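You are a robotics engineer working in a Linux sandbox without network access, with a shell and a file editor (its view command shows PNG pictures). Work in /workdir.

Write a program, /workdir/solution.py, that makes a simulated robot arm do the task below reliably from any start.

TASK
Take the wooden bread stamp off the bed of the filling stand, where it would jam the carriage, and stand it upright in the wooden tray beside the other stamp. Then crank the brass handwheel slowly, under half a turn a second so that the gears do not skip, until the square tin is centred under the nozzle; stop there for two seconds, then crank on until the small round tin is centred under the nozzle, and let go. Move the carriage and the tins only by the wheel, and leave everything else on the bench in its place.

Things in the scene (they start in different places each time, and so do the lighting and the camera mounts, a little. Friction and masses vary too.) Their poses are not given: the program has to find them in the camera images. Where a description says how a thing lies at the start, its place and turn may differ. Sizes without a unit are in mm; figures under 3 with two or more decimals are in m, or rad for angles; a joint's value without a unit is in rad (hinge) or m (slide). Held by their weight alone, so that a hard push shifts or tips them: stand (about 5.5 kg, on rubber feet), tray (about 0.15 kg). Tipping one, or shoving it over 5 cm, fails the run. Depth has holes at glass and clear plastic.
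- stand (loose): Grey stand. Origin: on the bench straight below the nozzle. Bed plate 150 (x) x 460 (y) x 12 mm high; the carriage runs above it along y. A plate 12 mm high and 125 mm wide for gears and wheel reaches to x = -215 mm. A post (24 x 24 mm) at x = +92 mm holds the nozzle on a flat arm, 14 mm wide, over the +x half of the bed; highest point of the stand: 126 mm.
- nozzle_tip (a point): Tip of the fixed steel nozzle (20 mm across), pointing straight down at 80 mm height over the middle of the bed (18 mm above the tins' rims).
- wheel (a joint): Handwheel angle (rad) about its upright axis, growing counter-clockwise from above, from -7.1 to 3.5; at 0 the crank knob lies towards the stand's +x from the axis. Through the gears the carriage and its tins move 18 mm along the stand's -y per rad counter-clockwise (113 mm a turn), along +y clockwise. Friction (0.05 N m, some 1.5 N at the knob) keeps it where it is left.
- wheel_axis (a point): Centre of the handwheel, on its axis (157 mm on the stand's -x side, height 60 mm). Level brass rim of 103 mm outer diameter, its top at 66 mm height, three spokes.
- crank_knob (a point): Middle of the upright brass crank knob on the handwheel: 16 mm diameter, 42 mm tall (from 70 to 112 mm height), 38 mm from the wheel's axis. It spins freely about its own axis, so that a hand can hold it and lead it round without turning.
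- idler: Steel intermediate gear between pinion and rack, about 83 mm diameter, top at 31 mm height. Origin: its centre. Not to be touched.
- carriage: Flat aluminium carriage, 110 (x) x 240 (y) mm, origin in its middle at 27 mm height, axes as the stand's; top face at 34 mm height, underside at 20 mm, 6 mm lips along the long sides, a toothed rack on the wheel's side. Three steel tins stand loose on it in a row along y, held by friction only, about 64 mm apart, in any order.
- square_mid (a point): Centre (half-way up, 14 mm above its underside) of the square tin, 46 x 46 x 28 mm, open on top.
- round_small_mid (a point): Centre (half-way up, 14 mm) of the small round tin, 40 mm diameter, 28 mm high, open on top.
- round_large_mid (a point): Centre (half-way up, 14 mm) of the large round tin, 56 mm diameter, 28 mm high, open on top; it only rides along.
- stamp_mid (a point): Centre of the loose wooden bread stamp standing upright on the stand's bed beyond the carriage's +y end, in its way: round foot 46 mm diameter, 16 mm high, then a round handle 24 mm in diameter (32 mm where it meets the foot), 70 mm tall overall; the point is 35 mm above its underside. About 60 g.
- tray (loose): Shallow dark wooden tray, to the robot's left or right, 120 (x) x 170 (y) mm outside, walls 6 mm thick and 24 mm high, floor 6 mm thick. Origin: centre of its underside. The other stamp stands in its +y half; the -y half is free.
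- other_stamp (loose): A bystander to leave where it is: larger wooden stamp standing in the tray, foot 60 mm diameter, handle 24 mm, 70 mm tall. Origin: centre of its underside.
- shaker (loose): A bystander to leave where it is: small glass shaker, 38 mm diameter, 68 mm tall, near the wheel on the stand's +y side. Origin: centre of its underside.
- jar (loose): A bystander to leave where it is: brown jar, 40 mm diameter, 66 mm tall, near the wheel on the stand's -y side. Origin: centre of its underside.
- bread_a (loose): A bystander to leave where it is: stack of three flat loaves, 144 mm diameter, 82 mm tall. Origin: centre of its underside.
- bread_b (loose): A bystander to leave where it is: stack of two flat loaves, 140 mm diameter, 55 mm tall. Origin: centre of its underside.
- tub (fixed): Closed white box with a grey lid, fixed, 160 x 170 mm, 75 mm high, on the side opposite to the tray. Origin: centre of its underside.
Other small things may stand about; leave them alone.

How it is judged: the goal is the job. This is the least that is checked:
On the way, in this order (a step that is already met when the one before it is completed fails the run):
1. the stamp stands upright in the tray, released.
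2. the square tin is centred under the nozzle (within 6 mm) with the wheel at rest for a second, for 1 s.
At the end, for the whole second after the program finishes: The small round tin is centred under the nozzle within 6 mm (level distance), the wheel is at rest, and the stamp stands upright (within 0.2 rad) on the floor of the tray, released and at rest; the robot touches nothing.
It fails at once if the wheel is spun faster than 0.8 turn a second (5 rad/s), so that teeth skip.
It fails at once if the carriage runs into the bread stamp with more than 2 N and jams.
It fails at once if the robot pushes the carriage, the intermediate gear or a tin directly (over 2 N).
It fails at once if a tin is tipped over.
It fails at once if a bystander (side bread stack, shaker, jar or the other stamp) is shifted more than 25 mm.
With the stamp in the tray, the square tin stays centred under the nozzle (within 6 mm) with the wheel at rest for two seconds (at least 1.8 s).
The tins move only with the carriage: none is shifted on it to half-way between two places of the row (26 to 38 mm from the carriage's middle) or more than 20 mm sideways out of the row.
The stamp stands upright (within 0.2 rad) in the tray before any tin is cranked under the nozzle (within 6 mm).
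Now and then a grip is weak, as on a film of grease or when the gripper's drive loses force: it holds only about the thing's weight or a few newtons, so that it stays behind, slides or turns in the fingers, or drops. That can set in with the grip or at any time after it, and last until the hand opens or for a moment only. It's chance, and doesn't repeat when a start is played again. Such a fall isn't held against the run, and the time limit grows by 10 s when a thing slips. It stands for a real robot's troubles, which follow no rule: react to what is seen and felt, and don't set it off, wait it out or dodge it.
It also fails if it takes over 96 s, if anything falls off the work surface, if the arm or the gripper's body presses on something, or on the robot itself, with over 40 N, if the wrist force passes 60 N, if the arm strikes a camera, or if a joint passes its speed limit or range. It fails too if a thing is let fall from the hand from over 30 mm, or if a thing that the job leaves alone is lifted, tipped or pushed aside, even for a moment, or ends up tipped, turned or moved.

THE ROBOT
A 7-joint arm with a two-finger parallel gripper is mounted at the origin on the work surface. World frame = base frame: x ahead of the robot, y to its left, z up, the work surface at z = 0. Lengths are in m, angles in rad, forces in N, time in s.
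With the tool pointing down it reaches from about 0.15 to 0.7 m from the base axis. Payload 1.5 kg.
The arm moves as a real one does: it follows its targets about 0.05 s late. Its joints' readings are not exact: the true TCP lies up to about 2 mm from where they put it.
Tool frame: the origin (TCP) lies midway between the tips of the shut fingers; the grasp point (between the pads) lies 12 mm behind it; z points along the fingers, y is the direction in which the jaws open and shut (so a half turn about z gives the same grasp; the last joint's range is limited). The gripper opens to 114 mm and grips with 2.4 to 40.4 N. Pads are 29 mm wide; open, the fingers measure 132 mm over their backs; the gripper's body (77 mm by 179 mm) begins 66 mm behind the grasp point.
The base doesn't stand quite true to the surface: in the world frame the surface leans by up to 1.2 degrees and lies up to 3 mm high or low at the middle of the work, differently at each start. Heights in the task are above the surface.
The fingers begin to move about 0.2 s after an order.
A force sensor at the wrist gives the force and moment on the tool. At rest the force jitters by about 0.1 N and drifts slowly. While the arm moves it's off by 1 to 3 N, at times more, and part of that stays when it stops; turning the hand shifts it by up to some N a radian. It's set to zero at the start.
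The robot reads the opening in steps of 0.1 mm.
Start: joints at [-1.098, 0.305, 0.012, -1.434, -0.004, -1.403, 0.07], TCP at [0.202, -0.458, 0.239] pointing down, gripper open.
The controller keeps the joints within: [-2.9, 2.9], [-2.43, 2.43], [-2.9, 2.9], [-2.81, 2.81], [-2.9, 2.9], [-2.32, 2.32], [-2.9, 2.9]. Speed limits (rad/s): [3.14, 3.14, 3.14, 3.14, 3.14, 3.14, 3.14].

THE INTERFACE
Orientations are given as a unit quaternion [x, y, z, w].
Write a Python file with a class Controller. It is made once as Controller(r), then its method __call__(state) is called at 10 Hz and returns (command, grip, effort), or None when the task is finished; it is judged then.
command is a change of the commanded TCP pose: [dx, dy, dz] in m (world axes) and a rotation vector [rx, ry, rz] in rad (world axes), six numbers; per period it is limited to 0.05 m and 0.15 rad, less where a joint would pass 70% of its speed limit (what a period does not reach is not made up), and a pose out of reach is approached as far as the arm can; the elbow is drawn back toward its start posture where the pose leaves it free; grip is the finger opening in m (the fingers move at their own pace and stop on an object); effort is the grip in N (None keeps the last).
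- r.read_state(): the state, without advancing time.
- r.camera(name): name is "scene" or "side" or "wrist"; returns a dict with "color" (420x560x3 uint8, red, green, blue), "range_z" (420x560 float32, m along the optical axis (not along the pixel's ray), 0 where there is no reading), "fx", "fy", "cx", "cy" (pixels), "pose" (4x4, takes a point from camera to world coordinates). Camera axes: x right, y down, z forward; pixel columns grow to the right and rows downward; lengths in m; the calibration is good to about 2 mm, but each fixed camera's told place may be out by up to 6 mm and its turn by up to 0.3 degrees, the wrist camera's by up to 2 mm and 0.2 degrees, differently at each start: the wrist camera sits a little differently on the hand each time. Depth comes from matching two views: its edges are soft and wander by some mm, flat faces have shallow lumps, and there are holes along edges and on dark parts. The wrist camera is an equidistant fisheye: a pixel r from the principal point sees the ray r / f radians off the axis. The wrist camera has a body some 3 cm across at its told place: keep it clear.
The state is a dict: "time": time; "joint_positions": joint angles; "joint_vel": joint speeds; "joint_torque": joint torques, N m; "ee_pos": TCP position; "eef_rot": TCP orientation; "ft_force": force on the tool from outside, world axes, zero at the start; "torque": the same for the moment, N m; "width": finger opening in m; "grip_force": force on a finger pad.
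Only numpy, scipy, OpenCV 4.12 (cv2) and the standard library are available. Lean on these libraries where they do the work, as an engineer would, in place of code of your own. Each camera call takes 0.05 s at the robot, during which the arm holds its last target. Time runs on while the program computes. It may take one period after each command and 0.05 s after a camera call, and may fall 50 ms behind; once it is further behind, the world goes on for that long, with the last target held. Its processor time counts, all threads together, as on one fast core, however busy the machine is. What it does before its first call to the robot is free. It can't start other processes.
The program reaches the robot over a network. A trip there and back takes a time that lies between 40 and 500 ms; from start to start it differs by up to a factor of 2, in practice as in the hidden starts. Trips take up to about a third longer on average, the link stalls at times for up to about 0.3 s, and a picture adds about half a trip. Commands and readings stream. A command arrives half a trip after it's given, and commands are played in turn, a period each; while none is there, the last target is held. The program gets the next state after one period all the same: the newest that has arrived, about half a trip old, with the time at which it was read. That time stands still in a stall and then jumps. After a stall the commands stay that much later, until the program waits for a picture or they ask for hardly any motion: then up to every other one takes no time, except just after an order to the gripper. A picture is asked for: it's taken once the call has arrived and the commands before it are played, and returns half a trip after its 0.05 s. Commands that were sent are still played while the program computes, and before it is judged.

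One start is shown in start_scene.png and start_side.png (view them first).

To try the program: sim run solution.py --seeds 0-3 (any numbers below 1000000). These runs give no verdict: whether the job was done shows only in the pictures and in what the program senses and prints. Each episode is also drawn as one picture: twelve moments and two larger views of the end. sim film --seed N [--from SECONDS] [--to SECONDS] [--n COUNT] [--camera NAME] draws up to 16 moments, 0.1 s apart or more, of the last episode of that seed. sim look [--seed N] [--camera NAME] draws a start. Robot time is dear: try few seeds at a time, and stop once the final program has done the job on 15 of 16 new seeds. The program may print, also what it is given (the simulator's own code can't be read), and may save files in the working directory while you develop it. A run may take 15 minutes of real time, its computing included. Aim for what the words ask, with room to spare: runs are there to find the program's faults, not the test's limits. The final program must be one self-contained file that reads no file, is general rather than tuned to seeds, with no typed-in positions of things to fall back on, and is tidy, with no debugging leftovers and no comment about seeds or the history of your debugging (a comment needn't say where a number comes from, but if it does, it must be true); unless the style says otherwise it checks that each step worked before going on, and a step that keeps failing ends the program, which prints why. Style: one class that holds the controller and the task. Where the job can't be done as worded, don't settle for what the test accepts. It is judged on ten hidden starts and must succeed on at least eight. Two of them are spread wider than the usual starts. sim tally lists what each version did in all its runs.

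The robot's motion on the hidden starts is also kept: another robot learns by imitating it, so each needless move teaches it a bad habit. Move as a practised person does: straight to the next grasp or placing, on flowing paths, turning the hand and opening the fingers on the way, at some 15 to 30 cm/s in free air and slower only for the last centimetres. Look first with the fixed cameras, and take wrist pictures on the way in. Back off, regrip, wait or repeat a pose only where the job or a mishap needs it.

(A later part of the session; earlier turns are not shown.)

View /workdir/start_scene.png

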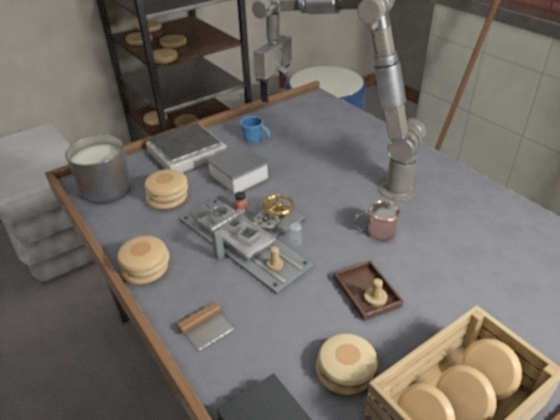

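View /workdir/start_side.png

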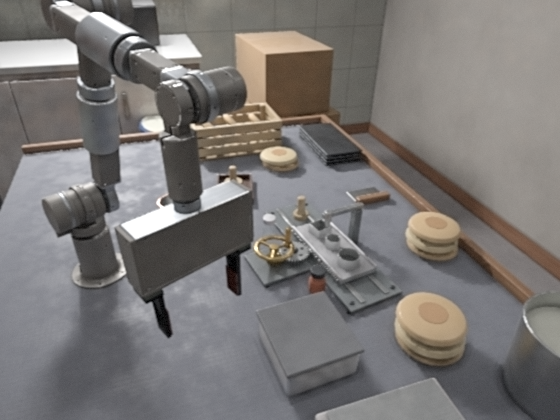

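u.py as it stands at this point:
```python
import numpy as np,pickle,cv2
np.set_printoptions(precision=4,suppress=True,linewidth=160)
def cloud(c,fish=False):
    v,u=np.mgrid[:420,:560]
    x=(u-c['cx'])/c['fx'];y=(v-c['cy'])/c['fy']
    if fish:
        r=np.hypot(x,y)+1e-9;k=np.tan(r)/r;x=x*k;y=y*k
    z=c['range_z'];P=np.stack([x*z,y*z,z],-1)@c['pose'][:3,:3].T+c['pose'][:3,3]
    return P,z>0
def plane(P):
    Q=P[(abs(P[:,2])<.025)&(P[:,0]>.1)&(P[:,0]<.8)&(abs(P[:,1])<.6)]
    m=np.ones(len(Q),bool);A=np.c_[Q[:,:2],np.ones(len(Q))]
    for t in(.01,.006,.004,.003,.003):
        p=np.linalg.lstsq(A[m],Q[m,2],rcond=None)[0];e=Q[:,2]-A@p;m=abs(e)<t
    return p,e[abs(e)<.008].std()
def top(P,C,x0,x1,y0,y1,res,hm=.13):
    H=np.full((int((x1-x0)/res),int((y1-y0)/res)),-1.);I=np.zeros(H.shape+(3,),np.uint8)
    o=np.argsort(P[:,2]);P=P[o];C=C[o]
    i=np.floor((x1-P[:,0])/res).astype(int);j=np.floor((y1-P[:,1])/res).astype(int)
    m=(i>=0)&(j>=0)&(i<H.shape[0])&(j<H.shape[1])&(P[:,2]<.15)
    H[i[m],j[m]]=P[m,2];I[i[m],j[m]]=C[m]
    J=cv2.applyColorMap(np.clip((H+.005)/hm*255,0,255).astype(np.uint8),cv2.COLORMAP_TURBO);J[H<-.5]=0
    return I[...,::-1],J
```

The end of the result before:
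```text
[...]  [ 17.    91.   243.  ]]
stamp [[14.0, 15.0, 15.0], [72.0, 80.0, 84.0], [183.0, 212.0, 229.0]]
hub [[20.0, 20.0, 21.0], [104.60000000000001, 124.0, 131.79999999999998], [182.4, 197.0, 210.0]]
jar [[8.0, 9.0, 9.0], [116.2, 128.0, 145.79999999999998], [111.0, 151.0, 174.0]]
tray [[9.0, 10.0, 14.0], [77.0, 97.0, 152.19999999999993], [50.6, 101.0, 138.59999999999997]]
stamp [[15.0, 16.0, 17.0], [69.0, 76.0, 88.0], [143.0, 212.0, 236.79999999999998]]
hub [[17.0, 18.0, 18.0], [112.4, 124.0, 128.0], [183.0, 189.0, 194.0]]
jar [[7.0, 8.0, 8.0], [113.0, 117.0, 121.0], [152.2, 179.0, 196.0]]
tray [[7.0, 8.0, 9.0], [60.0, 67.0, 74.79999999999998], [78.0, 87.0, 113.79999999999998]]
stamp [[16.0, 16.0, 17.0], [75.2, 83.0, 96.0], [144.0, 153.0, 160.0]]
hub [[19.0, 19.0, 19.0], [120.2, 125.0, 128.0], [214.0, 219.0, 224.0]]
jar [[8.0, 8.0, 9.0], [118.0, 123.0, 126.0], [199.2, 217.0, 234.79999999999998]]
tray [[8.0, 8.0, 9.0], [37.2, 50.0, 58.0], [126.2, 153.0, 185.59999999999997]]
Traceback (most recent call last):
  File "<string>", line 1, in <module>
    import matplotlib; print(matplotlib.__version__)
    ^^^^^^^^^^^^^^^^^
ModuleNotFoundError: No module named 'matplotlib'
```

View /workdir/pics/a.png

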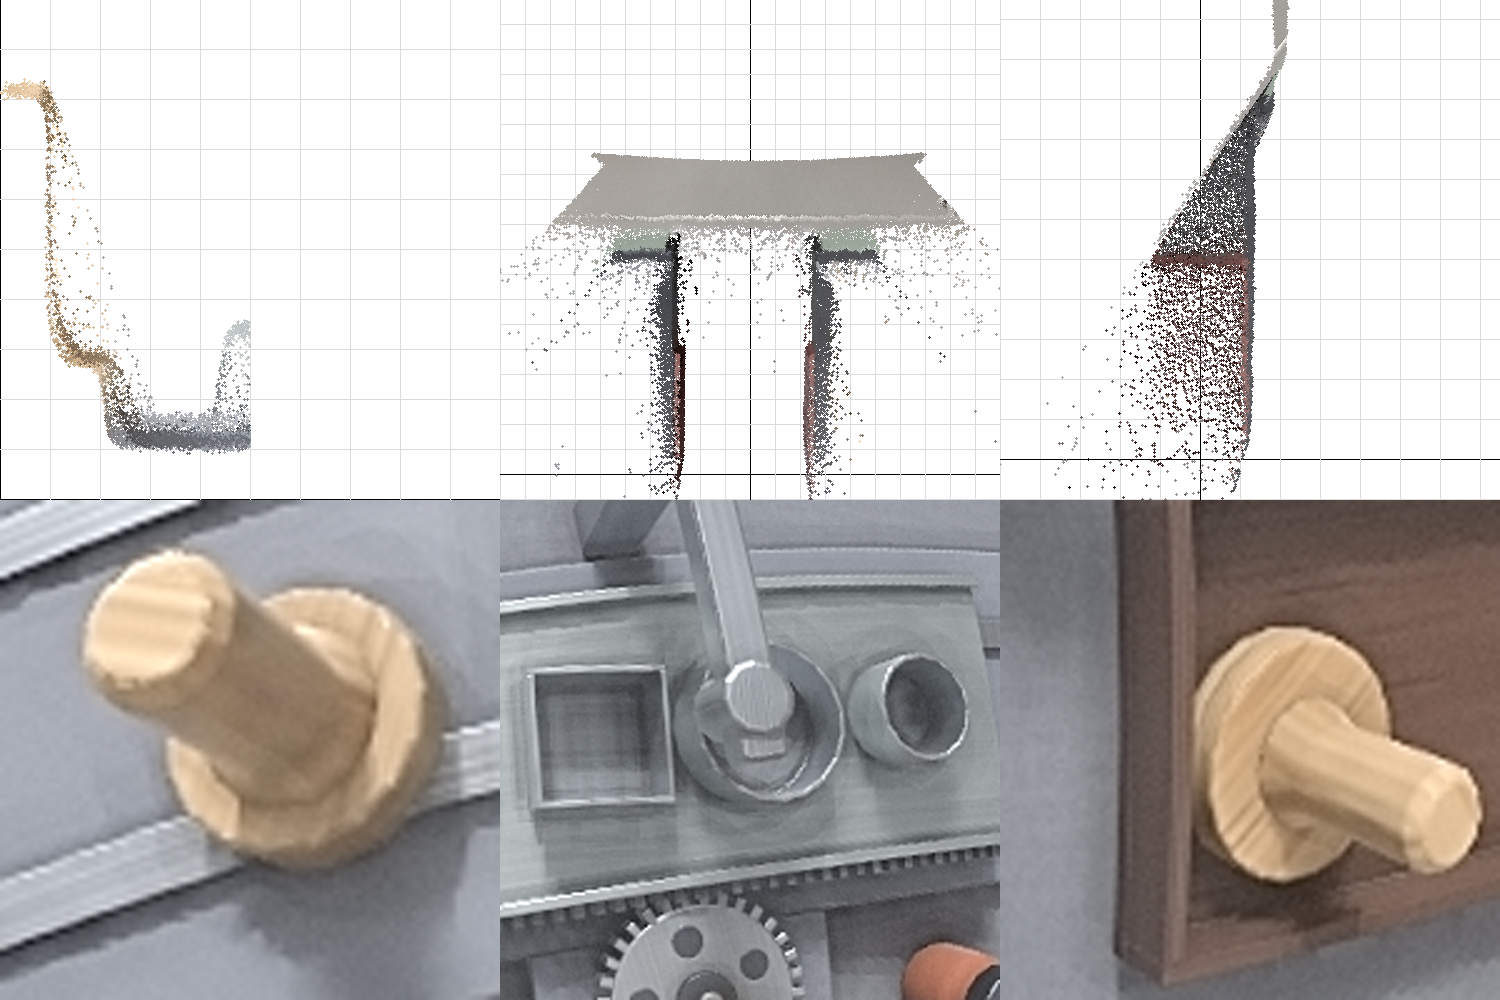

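```bash
cd /workdir; cat > solution.py <<'E'
"""Clear the bread stamp off the filling stand, then crank two tins under the nozzle.

All places are kept in the bench frame: the world frame, levelled so that the work surface is
z = 0. The task is a generator that yields one command per control period.
"""
from itertools import permutations
from types import SimpleNamespace

import cv2
import numpy as np
from scipy.interpolate import BSpline
from scipy.optimize import least_squares
from scipy.spatial import cKDTree
from scipy.spatial.transform import Rotation

PERIOD = 0.1
UP = np.array([0.0, 0.0, 1.0])
TRIES = 4

# The things (m).
BED_TOP = 0.012
WHEEL_TO_NOZZLE = 0.157
CRANK_RADIUS = 0.038
KNOB_TOP = 0.112
KNOB_WIDTH = 0.016
TRAVEL_PER_RAD = 0.018
TIN_RIM = 0.062
TIN_PITCH = 0.064
TIN_HALF_WIDTH = {"square": 0.023, "small round": 0.020, "large round": 0.028}
STAMP_HEIGHT = 0.070
FOOT_HEIGHT = 0.016
FOOT_RADIUS = 0.023
HANDLE_RADIUS = 0.012
OTHER_FOOT_RADIUS = 0.030
TRAY_FLOOR = 0.006
TRAY_INSIDE = np.array([0.054, 0.079])  # half sizes

# The motion.
SPEED = 0.28          # m/s
ACCEL = 0.7           # m/s^2
TURN_SPEED = 1.1      # rad/s of the hand
CRANK_SPEED = 2.0     # rad/s of the wheel: a third of a turn a second
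CRANK_ACCEL = 4.0     # rad/s^2
STOP_TIME = 2.4       # s: two seconds' rest and the time the arm takes to settle
STAMP_HOLD = 0.034    # finger tips above the stamp's underside
KNOB_HOLD = 0.082     # finger tips above the bench
WIDE_OPEN, STAMP_OPEN, KNOB_OPEN = 0.114, 0.052, 0.046
STAMP_EFFORT, KNOB_EFFORT = 20.0, 15.0


class Controller:
    def __init__(self, r):
        self.r = r
        self.bench_turn, self.bench_origin = Rotation.identity(), np.zeros(3)
        self.rays = {}
        self.state = None
        self.pos = self.rot = None                # commanded pose of the TCP
        self.grip, self.effort = WIDE_OPEN, STAMP_EFFORT
        self.clutter = None                       # points on everything that stands on the bench
        self.axis = self.stand_yaw = None         # foot of the wheel's axis, turn of the stand
        self.knob_angle = None                    # bearing of the knob from the axis
        self.tins = None                          # name: place along the stand's y
        self.tray = self.tray_yaw = None
        self.wood = None                          # tint of the stamp
        self.steps = self.task()

    def __call__(self, state):
        self.state = state
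        try:
            return next(self.steps, None)
        except RuntimeError as failure:
            print(f"Stopped at {state['time']:.1f} s: {failure}")
            return None

    # ------------------------------------------------------------------ the task

    def task(self):
        self.survey()
        stamp = yield from self.approach_stand()
        yield from self.clear_stamp(stamp)
        yield from self.grip_knob()
        stopped = yield from self.centre_tin("square")
        while self.state["time"] < stopped + STOP_TIME:
            yield self.command()
        yield from self.centre_tin("small round")
        yield from self.release_knob()
        print("Done: the stamp is in the tray and the small round tin is under the nozzle.")

    def survey(self):
        """Find the stand and the tray roughly with the fixed cameras."""
        pictures = [(name, self.r.camera(name)) for name in ("scene", "side")]
        views = [self.unproject(name, picture, level=True) for name, picture in pictures]
        self.find_stand_and_tray(views)
        self.sync()

    def approach_stand(self):
        """Measure the stand from above on the way to the stamp, and return the stamp."""
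        for attempt in range(TRIES):
            post = self.on_stand(-0.085, 0.01, 0.205 + 0.025 * attempt)
            yield from self.move([post], self.downward(self.stand_yaw))
            view = self.look(level=True)
            stamp = self.measure_stand(view) and self.find_stamp_on_bed(view)
            self.sync()
            if stamp:
                return stamp
        raise RuntimeError("the wheel, the tins and the stamp could not be made out")

    def clear_stamp(self, stamp):
        for _ in range(TRIES):
            if (yield from self.pick_stamp(stamp)):
                yield from self.place_stamp()
            stamp = yield from self.locate_stamp()
            if self.stands_in_tray(stamp):
                return
            print("The stamp is not standing in the tray: taking it again.")
        raise RuntimeError("the stamp could not be stood in the tray")

    #STAMP

    def grip_knob(self):
        for _ in range(TRIES):
            self.grip = KNOB_OPEN
            hold = self.on_crank(self.knob_angle)
            yield from self.move(self.arch(hold, KNOB_TOP + 0.03), self.downward(self.crank_yaw()),
                                 gentle=True)
            self.free_force = self.force()
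            yield from self.close(KNOB_EFFORT)
            if self.holds_knob():
                return
            print("Missed the knob: looking again.")
            yield from self.find_knob_again()
        raise RuntimeError("the crank knob could not be gripped")

    def release_knob(self):
        yield from self.open(KNOB_OPEN)
        yield from self.move([np.r_[self.pos[:2], KNOB_TOP + 0.035]])

    def find_knob_again(self):
        yield from self.release_knob()
        if not self.measure_stand(self.look()):
            raise RuntimeError("the knob and the tins could not be found again")
        self.sync()

    def centre_tin(self, name):
        """Crank until the tin is seen under the nozzle; return the time the wheel stopped."""
        for _ in range(TRIES + 1):
            yield from self.crank(self.tins[name] / TRAVEL_PER_RAD)
            if self.holds_knob():
                view = self.look()
                stopped = self.r.read_state()["time"]
                if not self.measure_tins(view, name):
                    raise RuntimeError(f"the {name} tin is not in sight")
                print(f"The {name} tin is {1000 * self.tins[name]:+.1f} mm from the nozzle.")
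                if abs(self.tins[name]) < 0.003:
                    return stopped
            else:
                print("The knob slipped: gripping it again.")
                yield from self.find_knob_again()
                yield from self.grip_knob()
        raise RuntimeError(f"the {name} tin could not be centred")

    def crank(self, turn):
        """Lead the knob round; the circle's centre gives way to force along the spoke."""
        start = self.knob_angle
        way = np.linspace(0, abs(turn), 100)
        for done in self.pace(way, np.full(len(way), CRANK_SPEED), CRANK_ACCEL):
            if not self.holds_knob():
                return
            spoke = self.heading(self.bearing(self.tcp() - self.axis))
            strain = (self.force() - self.free_force) @ spoke
            self.axis = self.axis + spoke * 4e-5 * (strain - np.clip(strain, -1.0, 1.0))
            angle = start + np.sign(turn) * done
            travel = TRAVEL_PER_RAD * (angle - self.knob_angle)
            self.tins = {name: y - travel for name, y in self.tins.items()}
            self.knob_angle = angle
            yield self.command(self.on_crank(angle))

    def holds_knob(self):
        return abs(self.state["width"] - KNOB_WIDTH) < 0.004

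    def crank_yaw(self):
        """Hand turned towards the tray's side, so that the wrist camera sees the nozzle."""
        return self.stand_yaw + np.copysign(0.9, self.tray[1])

    # ------------------------------------------------------------------ geometry

    @staticmethod
    def heading(angle):
        return np.array([np.cos(angle), np.sin(angle), 0.0])

    @staticmethod
    def bearing(vector):
        return np.arctan2(vector[..., 1], vector[..., 0])

    @staticmethod
    def level_norm(vector):
        return np.hypot(vector[..., 0], vector[..., 1])

    @staticmethod
    def turned(points, yaw):
        return np.asarray(points) @ Rotation.from_euler("z", yaw).as_matrix().T

    @staticmethod
    def downward(yaw):
        """Hand pointing down, with the wrist camera on the side that yaw points to."""
        return Rotation.from_euler("xz", [np.pi, yaw])

    def on_stand(self, x, y, z):
        return self.axis + self.turned([x + WHEEL_TO_NOZZLE, y, z], self.stand_yaw)

    def in_stand_frame(self, points):
        return self.turned(points - self.on_stand(0, 0, 0), -self.stand_yaw)

    def in_tray_frame(self, points):
        return self.turned(points - self.tray, -self.tray_yaw)

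    def on_crank(self, angle):
        return self.axis + CRANK_RADIUS * self.heading(angle) + KNOB_HOLD * UP

    # ------------------------------------------------------------------ the arm

    def tcp(self):
        return self.bench_turn.apply(self.state["ee_pos"] - self.bench_origin, inverse=True)

    def force(self):
        return self.bench_turn.apply(np.array(self.state["ft_force"]), inverse=True)

    def sync(self):
        """Count further commands from the pose read now, with the hand free and at rest."""
        self.state = self.r.read_state()
        self.pos = self.tcp()
        self.rot = self.bench_turn.inv() * Rotation.from_quat(self.state["eef_rot"])

    def command(self, pos=None, rot=None):
        pos = self.pos if pos is None else pos
        rot = self.rot if rot is None else rot
        change = self.bench_turn.apply([pos - self.pos, (rot * self.rot.inv()).as_rotvec()])
        self.pos, self.rot = pos, rot
        return change.ravel(), self.grip, self.effort

    @staticmethod
    def pace(way, limit, accel):
        """Distance reached after each period along a way with speed limits, from rest to rest."""
        limit = np.r_[0.0, limit[1:-1], 0.0]
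        speed = np.sqrt(np.min(limit ** 2 + 2 * accel * np.abs(way[:, None] - way), axis=1))
        time = np.r_[0.0, np.cumsum(2 * np.diff(way) / (speed[1:] + speed[:-1] + 1e-9))]
        count = max(1, int(np.ceil(time[-1] / PERIOD)))
        return np.interp(np.linspace(0, time[-1], count + 1)[1:], time, way)

    def arch(self, goal, height):
        """Corners of a path that rises to a height, crosses above it and comes straight down."""
        over = np.r_[goal[:2], max(height, goal[2])]
        return [np.r_[self.pos[:2], max(height, self.pos[2])], over, goal]

    def rounded(self, corners, radius=0.045):
        """Points along the path from the hand through the corners, with the corners rounded."""
        guide = [self.pos]
        for corner in corners:
            start, length = guide[-1], np.linalg.norm(corner - guide[-1])
            if length > 1e-6:
                inset = (corner - start) * min(radius / length, 0.45)
                guide += [start + inset, corner - inset, corner]
        if len(guide) == 1:
            return np.array(guide * 3)
        knots = np.r_[0, 0, 0, np.linspace(0, 1, len(guide) - 2), 1, 1, 1]
        return BSpline(knots, guide, 3)(np.linspace(0, 1, 200))

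    def move(self, corners, rot=None, gentle=False, until=None):
        """Flow along a path, turning the hand on the way; False if `until` cut it short."""
        path = self.rounded(corners)
        way = np.r_[0.0, np.cumsum(np.linalg.norm(np.diff(path, axis=0), axis=1) + 1e-9)]
        first = self.rot
        turn = np.zeros(3) if rot is None else (rot * first.inv()).as_rotvec()
        margin = min(0.03, 0.15 * way[-1])
        span = way[-1] - 2 * margin
        limit = np.full(len(way), min(SPEED, TURN_SPEED * span / (1.5 * np.linalg.norm(turn) + 1e-9)))
        if gentle:
            limit = np.minimum(limit, 0.04 + 4.0 * (way[-1] - way))
        for done in self.pace(way, limit, ACCEL):
            if until and until():
                return False
            share = np.clip((done - margin) / span, 0, 1)
            yield self.command(np.array([np.interp(done, way, line) for line in path.T]),
                               Rotation.from_rotvec(turn * share ** 2 * (3 - 2 * share)) * first)
        return True

    def close(self, effort):
        """Close the fingers and wait until they have stopped."""
        self.grip, self.effort = 0.0, effort
        for _ in range(15):
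            yield self.command()
            if self.state["grip_force"] > 0.5 * effort or self.state["width"] < 0.005:
                return

    def open(self, width):
        """Open the fingers and wait until they are clear of what they held."""
        self.grip = width
        clear = min(self.state["width"] + 0.006, width - 0.002)
        for _ in range(15):
            yield self.command()
            if self.state["width"] > clear:
                return
        raise RuntimeError("the fingers do not open")

    # ------------------------------------------------------------------ seeing

    def look(self, name="wrist", level=False):
        return self.unproject(name, self.r.camera(name), level)

    def unproject(self, name, picture, level=False):
        """Points over the bench with their tint (redness, yellowness) against the grey bench."""
        if name not in self.rays:
            rows, cols = np.indices(picture["range_z"].shape)
            x, y = (cols - picture["cx"]) / picture["fx"], (rows - picture["cy"]) / picture["fy"]
            off_axis = np.hypot(x, y) + 1e-9
            stretch = np.tan(off_axis) / off_axis if name == "wrist" else 1.0
            self.rays[name] = np.dstack([x * stretch, y * stretch, np.ones_like(x)]).reshape(-1, 3)
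        depth, pose = picture["range_z"].ravel(), np.asarray(picture["pose"])
        points = (self.rays[name] * depth[:, None]) @ pose[:3, :3].T + pose[:3, 3]
        keep = ((depth > 0) & (points[:, 0] > 0) & (self.level_norm(points) < 0.85)
                & (np.abs(points[:, 2] - 0.12) < 0.16))
        points = points[keep]
        if level:
            self.fit_bench(points[::11])
        to_bench = self.bench_turn.as_matrix()
        points = (points - self.bench_origin) @ to_bench
        rgb = picture["color"].reshape(-1, 3)[keep].astype(np.float32) + 4
        bare = rgb[::11][np.abs(points[::11, 2]) < 0.01]
        if len(bare) > 100:
            rgb /= np.median(bare, axis=0)
        return SimpleNamespace(points=points, tint=(rgb[:, :2] - rgb[:, 1:]) / rgb[:, :1],
                               eye=(pose[:3, 3] - self.bench_origin) @ to_bench)

    def fit_bench(self, points):
        """Level the bench frame on the lowest large plane among points in the world frame."""
        points = points[np.abs(points[:, 2]) < 0.025]
        terms = np.c_[points[:, :2], np.ones(len(points))]
        chosen = np.ones(len(points), bool)
        for below, above in [(0.03, 0.001)] * 3 + [(0.006, 0.003)] * 2 + [(0.004, 0.004)] * 3:
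            plane = np.linalg.lstsq(terms[chosen], points[chosen, 2], rcond=None)[0]
            rise = points[:, 2] - terms @ plane
            chosen = (rise > -below) & (rise < above)
        self.bench_turn = Rotation.from_rotvec([plane[1], -plane[0], 0.0])
        self.bench_origin = plane[2] * UP

    def match(self, points, values, model, reach, yaws, cell):
        """Place, yaw and mean square misfit at which a top-view model fits the points' values.

        model(x, y) gives a mask and the values expected within `reach` of the thing's origin.
        """
        corner = points[:, :2].min(axis=0) - reach / 2
        index = ((points[:, :2] - corner) / cell).astype(int)
        half = int(reach / cell)
        shape = np.maximum(index.max(axis=0) + half // 2 + 1, 2 * half + 1)
        flat = np.ravel_multi_index(index.T, shape)
        count = np.bincount(flat, minlength=shape.prod())
        means = np.array([np.bincount(flat, v, shape.prod()) / np.maximum(count, 1) for v in values])
        unseen_cost = 0.5 * (count == 0)
        layers = np.vstack([(means ** 2).sum(axis=0) + unseen_cost, -2 * means, count > 0])
        image = np.ascontiguousarray(layers.T.reshape(*shape, -1), np.float32)
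        steps = np.arange(-half, half + 1) * cell
        grid = np.stack(np.meshgrid(steps, steps, [0.0], indexing="ij"), axis=-1)[:, :, 0]
        fits = []
        for yaw in yaws:
            local = self.turned(grid, -yaw)
            mask, *expected = model(local[..., 0], local[..., 1])
            pattern = np.dstack([mask, *expected, np.square(expected).sum(axis=0)]) * mask[..., None]
            misfit = cv2.matchTemplate(image, np.float32(pattern / mask.sum()), cv2.TM_CCORR)
            least, _, (col, row), _ = cv2.minMaxLoc(misfit)
            fits.append((np.r_[corner + (np.array([row, col]) + half + 0.5) * cell, 0.0], yaw, least))
        return min(fits, key=lambda fit: fit[2])

    @staticmethod
    def stand_model(x, y):
        """Mask, relief (in units of 20 mm) and warmth of the stand about its origin."""
        def plates(margin):
            return (((np.abs(x) < 0.075 + margin) & (np.abs(y) < 0.23 + margin))
                    | ((x < 0) & (x > -0.215 - margin) & (np.abs(y) < 0.0625 + margin)))
        wheel = np.hypot(x + WHEEL_TO_NOZZLE, y) < 0.052
        carriage = (np.abs(x) < 0.055) & (np.abs(y) < 0.12)
        idler = np.hypot(x + 0.1, y) < 0.042
        relief = np.select([wheel | carriage, idler, plates(0)], [0.04, 0.03, BED_TOP])
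        return plates(0.025), relief / 0.02, 1.0 * wheel

    @staticmethod
    def tray_model(x, y):
        """Mask, relief (in units of 20 mm) and warmth of the tray about its origin."""
        out = np.maximum(np.abs(x) - TRAY_INSIDE[0], np.abs(y) - TRAY_INSIDE[1])
        stamps = np.hypot(x, np.abs(y) - 0.04) < 0.033
        relief = np.select([out < -0.001, out < 0.007], [TRAY_FLOOR, 0.022])
        return (out < 0.025) & ~stamps, relief / 0.02, 1.5 * (out < 0.006)

    @staticmethod
    def relief_and_warmth(points, tint):
        return np.clip(points[:, 2], 0, 0.04) / 0.02, np.clip(tint.sum(axis=1) / 0.12, 0, 1.5)

    def find_stand_and_tray(self, views):
        points = np.vstack([view.points for view in views])
        tint = np.vstack([view.tint for view in views])
        low = points[:, 2] < 0.15
        points, tint = points[low], tint[low]
        values = self.relief_and_warmth(points, tint)
        origin, self.stand_yaw, stand_misfit = self.match(
            points, values, self.stand_model, 0.27, np.arange(-1.2, 1.21, 0.08), 0.01)
        self.axis = origin - WHEEL_TO_NOZZLE * self.heading(self.stand_yaw)
        self.tray, self.tray_yaw, tray_misfit = self.match(
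            points, values, self.tray_model, 0.13, np.arange(-1.5, 1.51, 0.15), 0.008)
        print('DBG survey', origin, self.stand_yaw, stand_misfit, self.tray, self.tray_yaw, tray_misfit)
        if max(stand_misfit, tray_misfit) > 0.7:
            raise RuntimeError("the fixed cameras do not show both the stand and the tray")
        self.clutter = points[points[:, 2] > 0.02]

    def measure_stand(self, view):
        """Measure the wheel, the knob, the stand's turn and the tins; False if one is not seen."""
        return (self.measure_wheel(view) and self.measure_knob(view)
                and self.measure_nozzle(view) and self.measure_tins(view))

    def measure_wheel(self, view):
        rim = view.points[(np.abs(view.points[:, 2] - 0.064) < 0.006) & (view.tint[:, 1] > 0.15)]
        axis = self.axis
        for band in (0.035, 0.009):
            near = rim[np.abs(self.level_norm(rim - axis) - 0.047) < band, :2]
            if len(near) < 200:
                return False
            fit = least_squares(lambda centre: self.level_norm(near - centre) - 0.047, axis[:2],
                                loss="soft_l1", f_scale=0.004)
            axis = np.r_[fit.x, 0.0]
        self.axis = axis
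        return True

    def measure_knob(self, view):
        top = view.points[(np.abs(view.points[:, 2] - KNOB_TOP) < 0.006) & (view.tint[:, 1] > 0.1)]
        top = top[np.abs(self.level_norm(top - self.axis) - CRANK_RADIUS) < 0.016]
        if len(top) < 40:
            return False
        top = top[top[:, 2] > np.median(top[:, 2]) - 0.0015]
        self.knob_angle = self.bearing(top.mean(axis=0) - self.axis)
        print('DBG knob', len(top), top.mean(0), self.level_norm(top.mean(0) - self.axis), self.knob_angle)
        return True

    def measure_nozzle(self, view):
        """The stand's x axis runs from the wheel's axis along the top of the nozzle and its arm."""
        top = view.points[np.abs(view.points[:, 2] - 0.124) < 0.008]
        local = self.in_stand_frame(top)
        top = top[(np.abs(local[:, 0] - 0.01) < 0.04) & (np.abs(local[:, 1]) < 0.045)]
        if len(top) < 60:
            return False
        self.stand_yaw = np.mean(np.percentile(self.bearing(top - self.axis), [15, 85]))
        print('DBG nozzle', len(top), np.percentile(top[:,2],[10,50,90]), self.stand_yaw, self.on_stand(0,0,0))
        return True

    @staticmethod
    def off_tin_wall(name, x, y):
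        """Distance outside a tin's wall, for points given from the tin's centre."""
        size = np.maximum(np.abs(x), np.abs(y)) if name == "square" else np.hypot(x, y)
        return size - (TIN_HALF_WIDTH[name] - 0.001)

    def measure_tins(self, view, name=None):
        local = self.in_stand_frame(view.points[np.abs(view.points[:, 2] - 0.058) < 0.01])
        rims = local[(np.abs(local[:, 0]) < 0.042) & (np.abs(local[:, 1]) < 0.21)]
        if len(rims) < 100:
            return False
        rims = np.unique(np.round(rims[:, :2] / 0.0015), axis=0) * 0.0015
        if name:
            places = self.tins[name] + np.arange(-0.03, 0.03, 0.002)
            y = self.fit_tin(name, rims, places[np.argmax(self.tin_votes(name, rims, places))])
            if y is not None:
                self.tins = {other: place + y - self.tins[name] for other, place in self.tins.items()}
            return y is not None
        places = np.arange(-0.2, 0.2, 0.002)
        votes = {name: self.tin_votes(name, rims, places) for name in TIN_HALF_WIDTH}
        middles = np.arange(-0.11, 0.11, 0.004)
        slots = [np.abs(places - middles[:, None] - k * TIN_PITCH) < 0.007 for k in (-1, 0, 1)]
        rows = {order: np.array([votes[name] * slot for name, slot in zip(order, slots)])
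                for order in permutations(votes)}
        scores = {order: row.max(axis=2).sum(axis=0) for order, row in rows.items()}
        order = max(scores, key=lambda order: scores[order].max())
        print('DBG order', order, np.sort([s.max() for s in scores.values()]))
        guesses = places[rows[order][:, np.argmax(scores[order])].argmax(axis=1)]
        tins = {name: self.fit_tin(name, rims, guess) for name, guess in zip(order, guesses)}
        if None in tins.values():
            return False
        self.tins = tins
        return True

    def tin_votes(self, name, rims, places):
        """How many rim points a tin would explain at each place along the row."""
        along = rims[:, 1] - places[:, None]
        return np.max([(np.abs(self.off_tin_wall(name, rims[:, 0] - x, along)) < 0.002).sum(axis=1)
                       for x in np.arange(-0.006, 0.007, 0.003)], axis=0)

    def fit_tin(self, name, rims, guess):
        """A tin's place along the stand's y, or None if its rim is not there."""
        near = rims[np.abs(self.off_tin_wall(name, rims[:, 0], rims[:, 1] - guess)) < 0.007]
        if len(near) < 40:
            return None

        def misfit(pose):
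            x, y = (near - pose[:2]).T
            cos, sin = np.cos(pose[2]), np.sin(pose[2])
            return np.r_[self.off_tin_wall(name, cos * x + sin * y, cos * y - sin * x), 0.001 * pose[2]]

        fit = least_squares(misfit, [0.0, guess, 0.0], loss="cauchy", f_scale=0.002, x_scale=[1, 1, 30])
        print('DBG tin', name, fit.x, len(near), np.mean(np.abs(fit.fun) < 0.0025))
        return fit.x[1] if np.mean(np.abs(fit.fun) < 0.0025) > 0.55 else None

    def find_stamp_on_bed(self, view):
        """The stamp at its starting place; its tint is noted so that it is known again."""
        warm = view.tint[:, 1] > 0.07
        points, tint = view.points[warm], view.tint[warm]
        local = self.in_stand_frame(points)
        on_bed = np.all(np.abs(local - [0.0, 0.16, 0.055]) < [0.07, 0.09, 0.037], axis=1)
        top = points[on_bed & (local[:, 2] > BED_TOP + STAMP_HEIGHT - 0.005)]
        if len(top) < 40:
            return None
        self.wood = np.median(tint[on_bed], axis=0)
        base = np.r_[np.median(top[:, :2], axis=0), BED_TOP]
        print('DBG stamp top', base, self.wood, tint[on_bed].std(0))
        return self.fit_stamp(points[on_bed], view.eye, [(base, UP)])

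    def wooden(self, view):
        return view.points[np.linalg.norm(view.tint - self.wood, axis=1) < 0.06]

    @staticmethod
    def off_stamp(points, base, axis):
        """Signed distance of points from the surface of the stamp."""
        height = (points - base) @ axis
        radius = np.linalg.norm(points - base - height[:, None] * axis, axis=1)
        parts = []
        for part_radius, top in ((FOOT_RADIUS, FOOT_HEIGHT), (HANDLE_RADIUS, STAMP_HEIGHT)):
            side, end = radius - part_radius + 0.001, np.abs(height - top / 2) - top / 2
            parts.append(np.hypot(np.maximum(side, 0), np.maximum(end, 0))
                         + np.minimum(np.maximum(side, end), 0))
        return np.minimum(*parts)

    def fit_stamp(self, points, eye, guesses):
        """The stamp (centre of its underside, axis) that fits the points best, or None."""
        if len(points) < 150:
            return None
        points = points[::len(points) // 400 + 1]

        def misfit(pose):
            length = np.linalg.norm(pose[3:])
            return np.r_[self.off_stamp(points, pose[:3], pose[3:] / length), length - 0.03]

        fit = min((least_squares(misfit, np.r_[base, 0.03 * axis], loss="cauchy", f_scale=0.002, max_nfev=25)
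                   for base, axis in guesses), key=lambda fit: fit.cost)
        print('DBG stamp fit', fit.x[:3], fit.x[3:]/.03, np.mean(np.abs(fit.fun) < 0.003))
        if np.mean(np.abs(fit.fun) < 0.003) < 0.6:
            return None
        return SimpleNamespace(base=fit.x[:3], axis=fit.x[3:] / np.linalg.norm(fit.x[3:]))
E
cat > v.py <<'E'
from u import *
import time
from solution import *
ims=[]
for i in range(8):
    d=pickle.load(open(f'data/start{i}.pkl','rb'));c=Controller(None)
    t=time.process_time();V=[c.unproject(n,d[n],True) for n in('scene','side')];t1=time.process_time();c.find_stand_and_tray(V);print(i,t1-t,time.process_time()-t1)
    s=d['scene'];im=s['color'][...,::-1].copy()
    def pr(P):
        q=(np.array(P)-s['pose'][:3,3])@s['pose'][:3,:3];return np.int32(np.c_[q[:,0]/q[:,2]*s['fx']+s['cx'],q[:,1]/q[:,2]*s['fy']+s['cy']])
    sq=np.array([[1,1,0],[1,-1,0],[-1,-1,0],[-1,1,0]])
    cv2.polylines(im,[pr([c.on_stand(*(k*[.075,.23,0]+[0,0,.012])) for k in sq]),pr(c.tray+c.turned(sq*[.06,.085,0]+[0,0,.024],c.tray_yaw))],True,(0,255,0));ims.append(im[120:380,130:470])
    if i<3:
        w,_=pickle.load(open(f'data/w{i}.pkl','rb'));t=time.process_time();v=c.unproject('wrist',w[1],True);print(c.measure_stand(v),c.find_stamp_on_bed(v),c.tins,time.process_time()-t)
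cv2.imwrite('pics/a.png',np.vstack([np.hstack(ims[:4]),np.hstack(ims[4:])]))
E
OMP_NUM_THREADS=1 OPENBLAS_NUM_THREADS=1 python3 v.py
```

View /workdir/pics/a.png

```text
DBG survey [ 0.5994 -0.1139  0.    ] -0.07999999999999896 0.34093499183654785 [ 0.3464 -0.3589  0.    ] -0.1500000000000008 0.2731614112854004
0 0.036952346000000025 0.178429181
DBG knob 153 [ 0.4769 -0.0815  0.1115] 0.03896700955647216 0.5393999692875321
DBG nozzle 1432 [0.1187 0.1239 0.1262] -0.10925552004387842 [ 0.5995 -0.1187  0.    ]
DBG order ('small round', 'square', 'large round') [276 276 339 368 386 417]
DBG tin small round [-0.0008 -0.1156  0.    ] 120 0.7107438016528925
DBG tin square [ 0.0011 -0.0323  0.1587] 304 0.6426229508196721
DBG tin large round [-0.0001  0.0308  0.    ] 461 0.6341991341991342
DBG stamp top [0.6169 0.0205 0.012 ] [0.1756 0.1756] [0.0227 0.0196]
DBG stamp fit [0.6178 0.0201 0.0124] [ 0.0126 -0.0015  0.9999] 0.9175824175824175
True namespace(base=array([0.6178, 0.0201, 0.0124]), axis=array([ 0.0126, -0.0015,  0.9999])) {'small round': np.float64(-0.11557674861445134), 'square': np.float64(-0.03226212886853909), 'large round': np.float64(0.03078035123920289)} 0.060359207000000026
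DBG survey [ 0.5872 -0.0293  0.    ] 0.16000000000000125 0.3646153211593628 [ 0.3842 -0.3003  0.    ] 0.14999999999999902 0.35550594329833984
1 0.032520587999999906 0.17830479100000007
DBG knob 151 [ 0.461  -0.0542  0.1108] 0.03996855118765777 -0.20012779946689577
DBG nozzle 2081 [0.1201 0.1238 0.1259] 0.17020071903578296 [ 0.5765 -0.0197  0.    ]
DBG order ('small round', 'large round', 'square') [363 375 376 430 447 595]
DBG tin small round [ 0.0005 -0.0953 -0.    ] 284 0.6877192982456141
DBG tin large round [ 0.0001 -0.0309 -0.    ] 375 0.648936170212766
DBG tin square [ 0.0005  0.0277 -0.0997] 379 0.8105263157894737
DBG stamp top [0.5302 0.1114 0.012 ] [0.1476 0.1828] [0.0219 0.0258]
DBG stamp fit [0.5298 0.1122 0.012 ] [0.0016 0.0163 0.9999] 0.9552238805970149
True namespace(base=array([0.5298, 0.1122, 0.012 ]), axis=array([0.0016, 0.0163, 0.9999])) {'small round': np.float64(-0.09533892876398004), 'large round': np.float64(-0.030929762205225288), 'square': np.float64(0.027738282508116923)} 0.055323129000000026
DBG survey [0.63   0.0097 0.    ] 1.1102230246251565e-15 0.35848891735076904 [0.771  0.4907 0.    ] 0.5999999999999988 0.44874003529548645
2 0.025204980999999904 0.17095035400000003
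DBG knob 220 [0.4996 0.0172 0.1118] 0.03846508080846412 0.2299860242229984
DBG nozzle 900 [0.1207 0.1255 0.1271] 0.027655685705631775 [0.619  0.0128 0.    ]
DBG order ('square', 'small round', 'large round') [394 424 424 428 429 637]
DBG tin square [ 0.0015 -0.1015 -0.0399] 462 0.7041036717062635
DBG tin small round [ 0.0009 -0.0339 -0.    ] 268 0.620817843866171
DBG tin large round [ 0.0019  0.0299 -0.    ] 388 0.794344473007712
DBG stamp top [0.6132 0.1709 0.012 ] [0.1449 0.2037] [0.0378 0.0346]
DBG stamp fit [0.6138 0.1727 0.012 ] [0.0062 0.0166 0.9998] 0.9226666666666666
True namespace(base=array([0.6138, 0.1727, 0.012 ]), axis=array([0.0062, 0.0166, 0.9998])) {'square': np.float64(-0.10147034527945162), 'small round': np.float64(-0.033853478476663666), 'large round': np.float64(0.02994425469259154)} 0.058962457000000024
DBG survey [ 0.63   -0.0779  0.    ] 1.1102230246251565e-15 0.3225588798522949 [ 0.755  -0.5149  0.    ] -0.6000000000000005 0.43705472350120544
3 0.028822769000000026 0.17882774099999987
DBG survey [0.6084 0.116  0.    ] 0.48000000000000154 0.3401075601577759 [ 0.7134 -0.625   0.    ] -8.881784197001252e-16 0.47696003317832947
4 0.026480580000000087 0.17808404099999997
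DBG survey [0.62   0.0982 0.    ] -0.15999999999999903 0.3628596067428589 [ 0.763  -0.5028  0.    ] -0.6000000000000005 0.4416559338569641
5 0.03202299800000019 0.17663337199999996
DBG survey [ 0.6588 -0.0979  0.    ] -0.07999999999999896 0.3602389097213745 [0.3938 0.3491 0.    ] -8.881784197001252e-16 0.455045223236084
6 0.032896268000000006 0.1774317809999999
DBG survey [0.58   0.1347 0.    ] 0.3200000000000014 0.4365806579589844 [ 0.747  -0.5283  0.    ] -0.6000000000000005 0.43781134486198425
7 0.03060767799999997 0.17656152199999986
```

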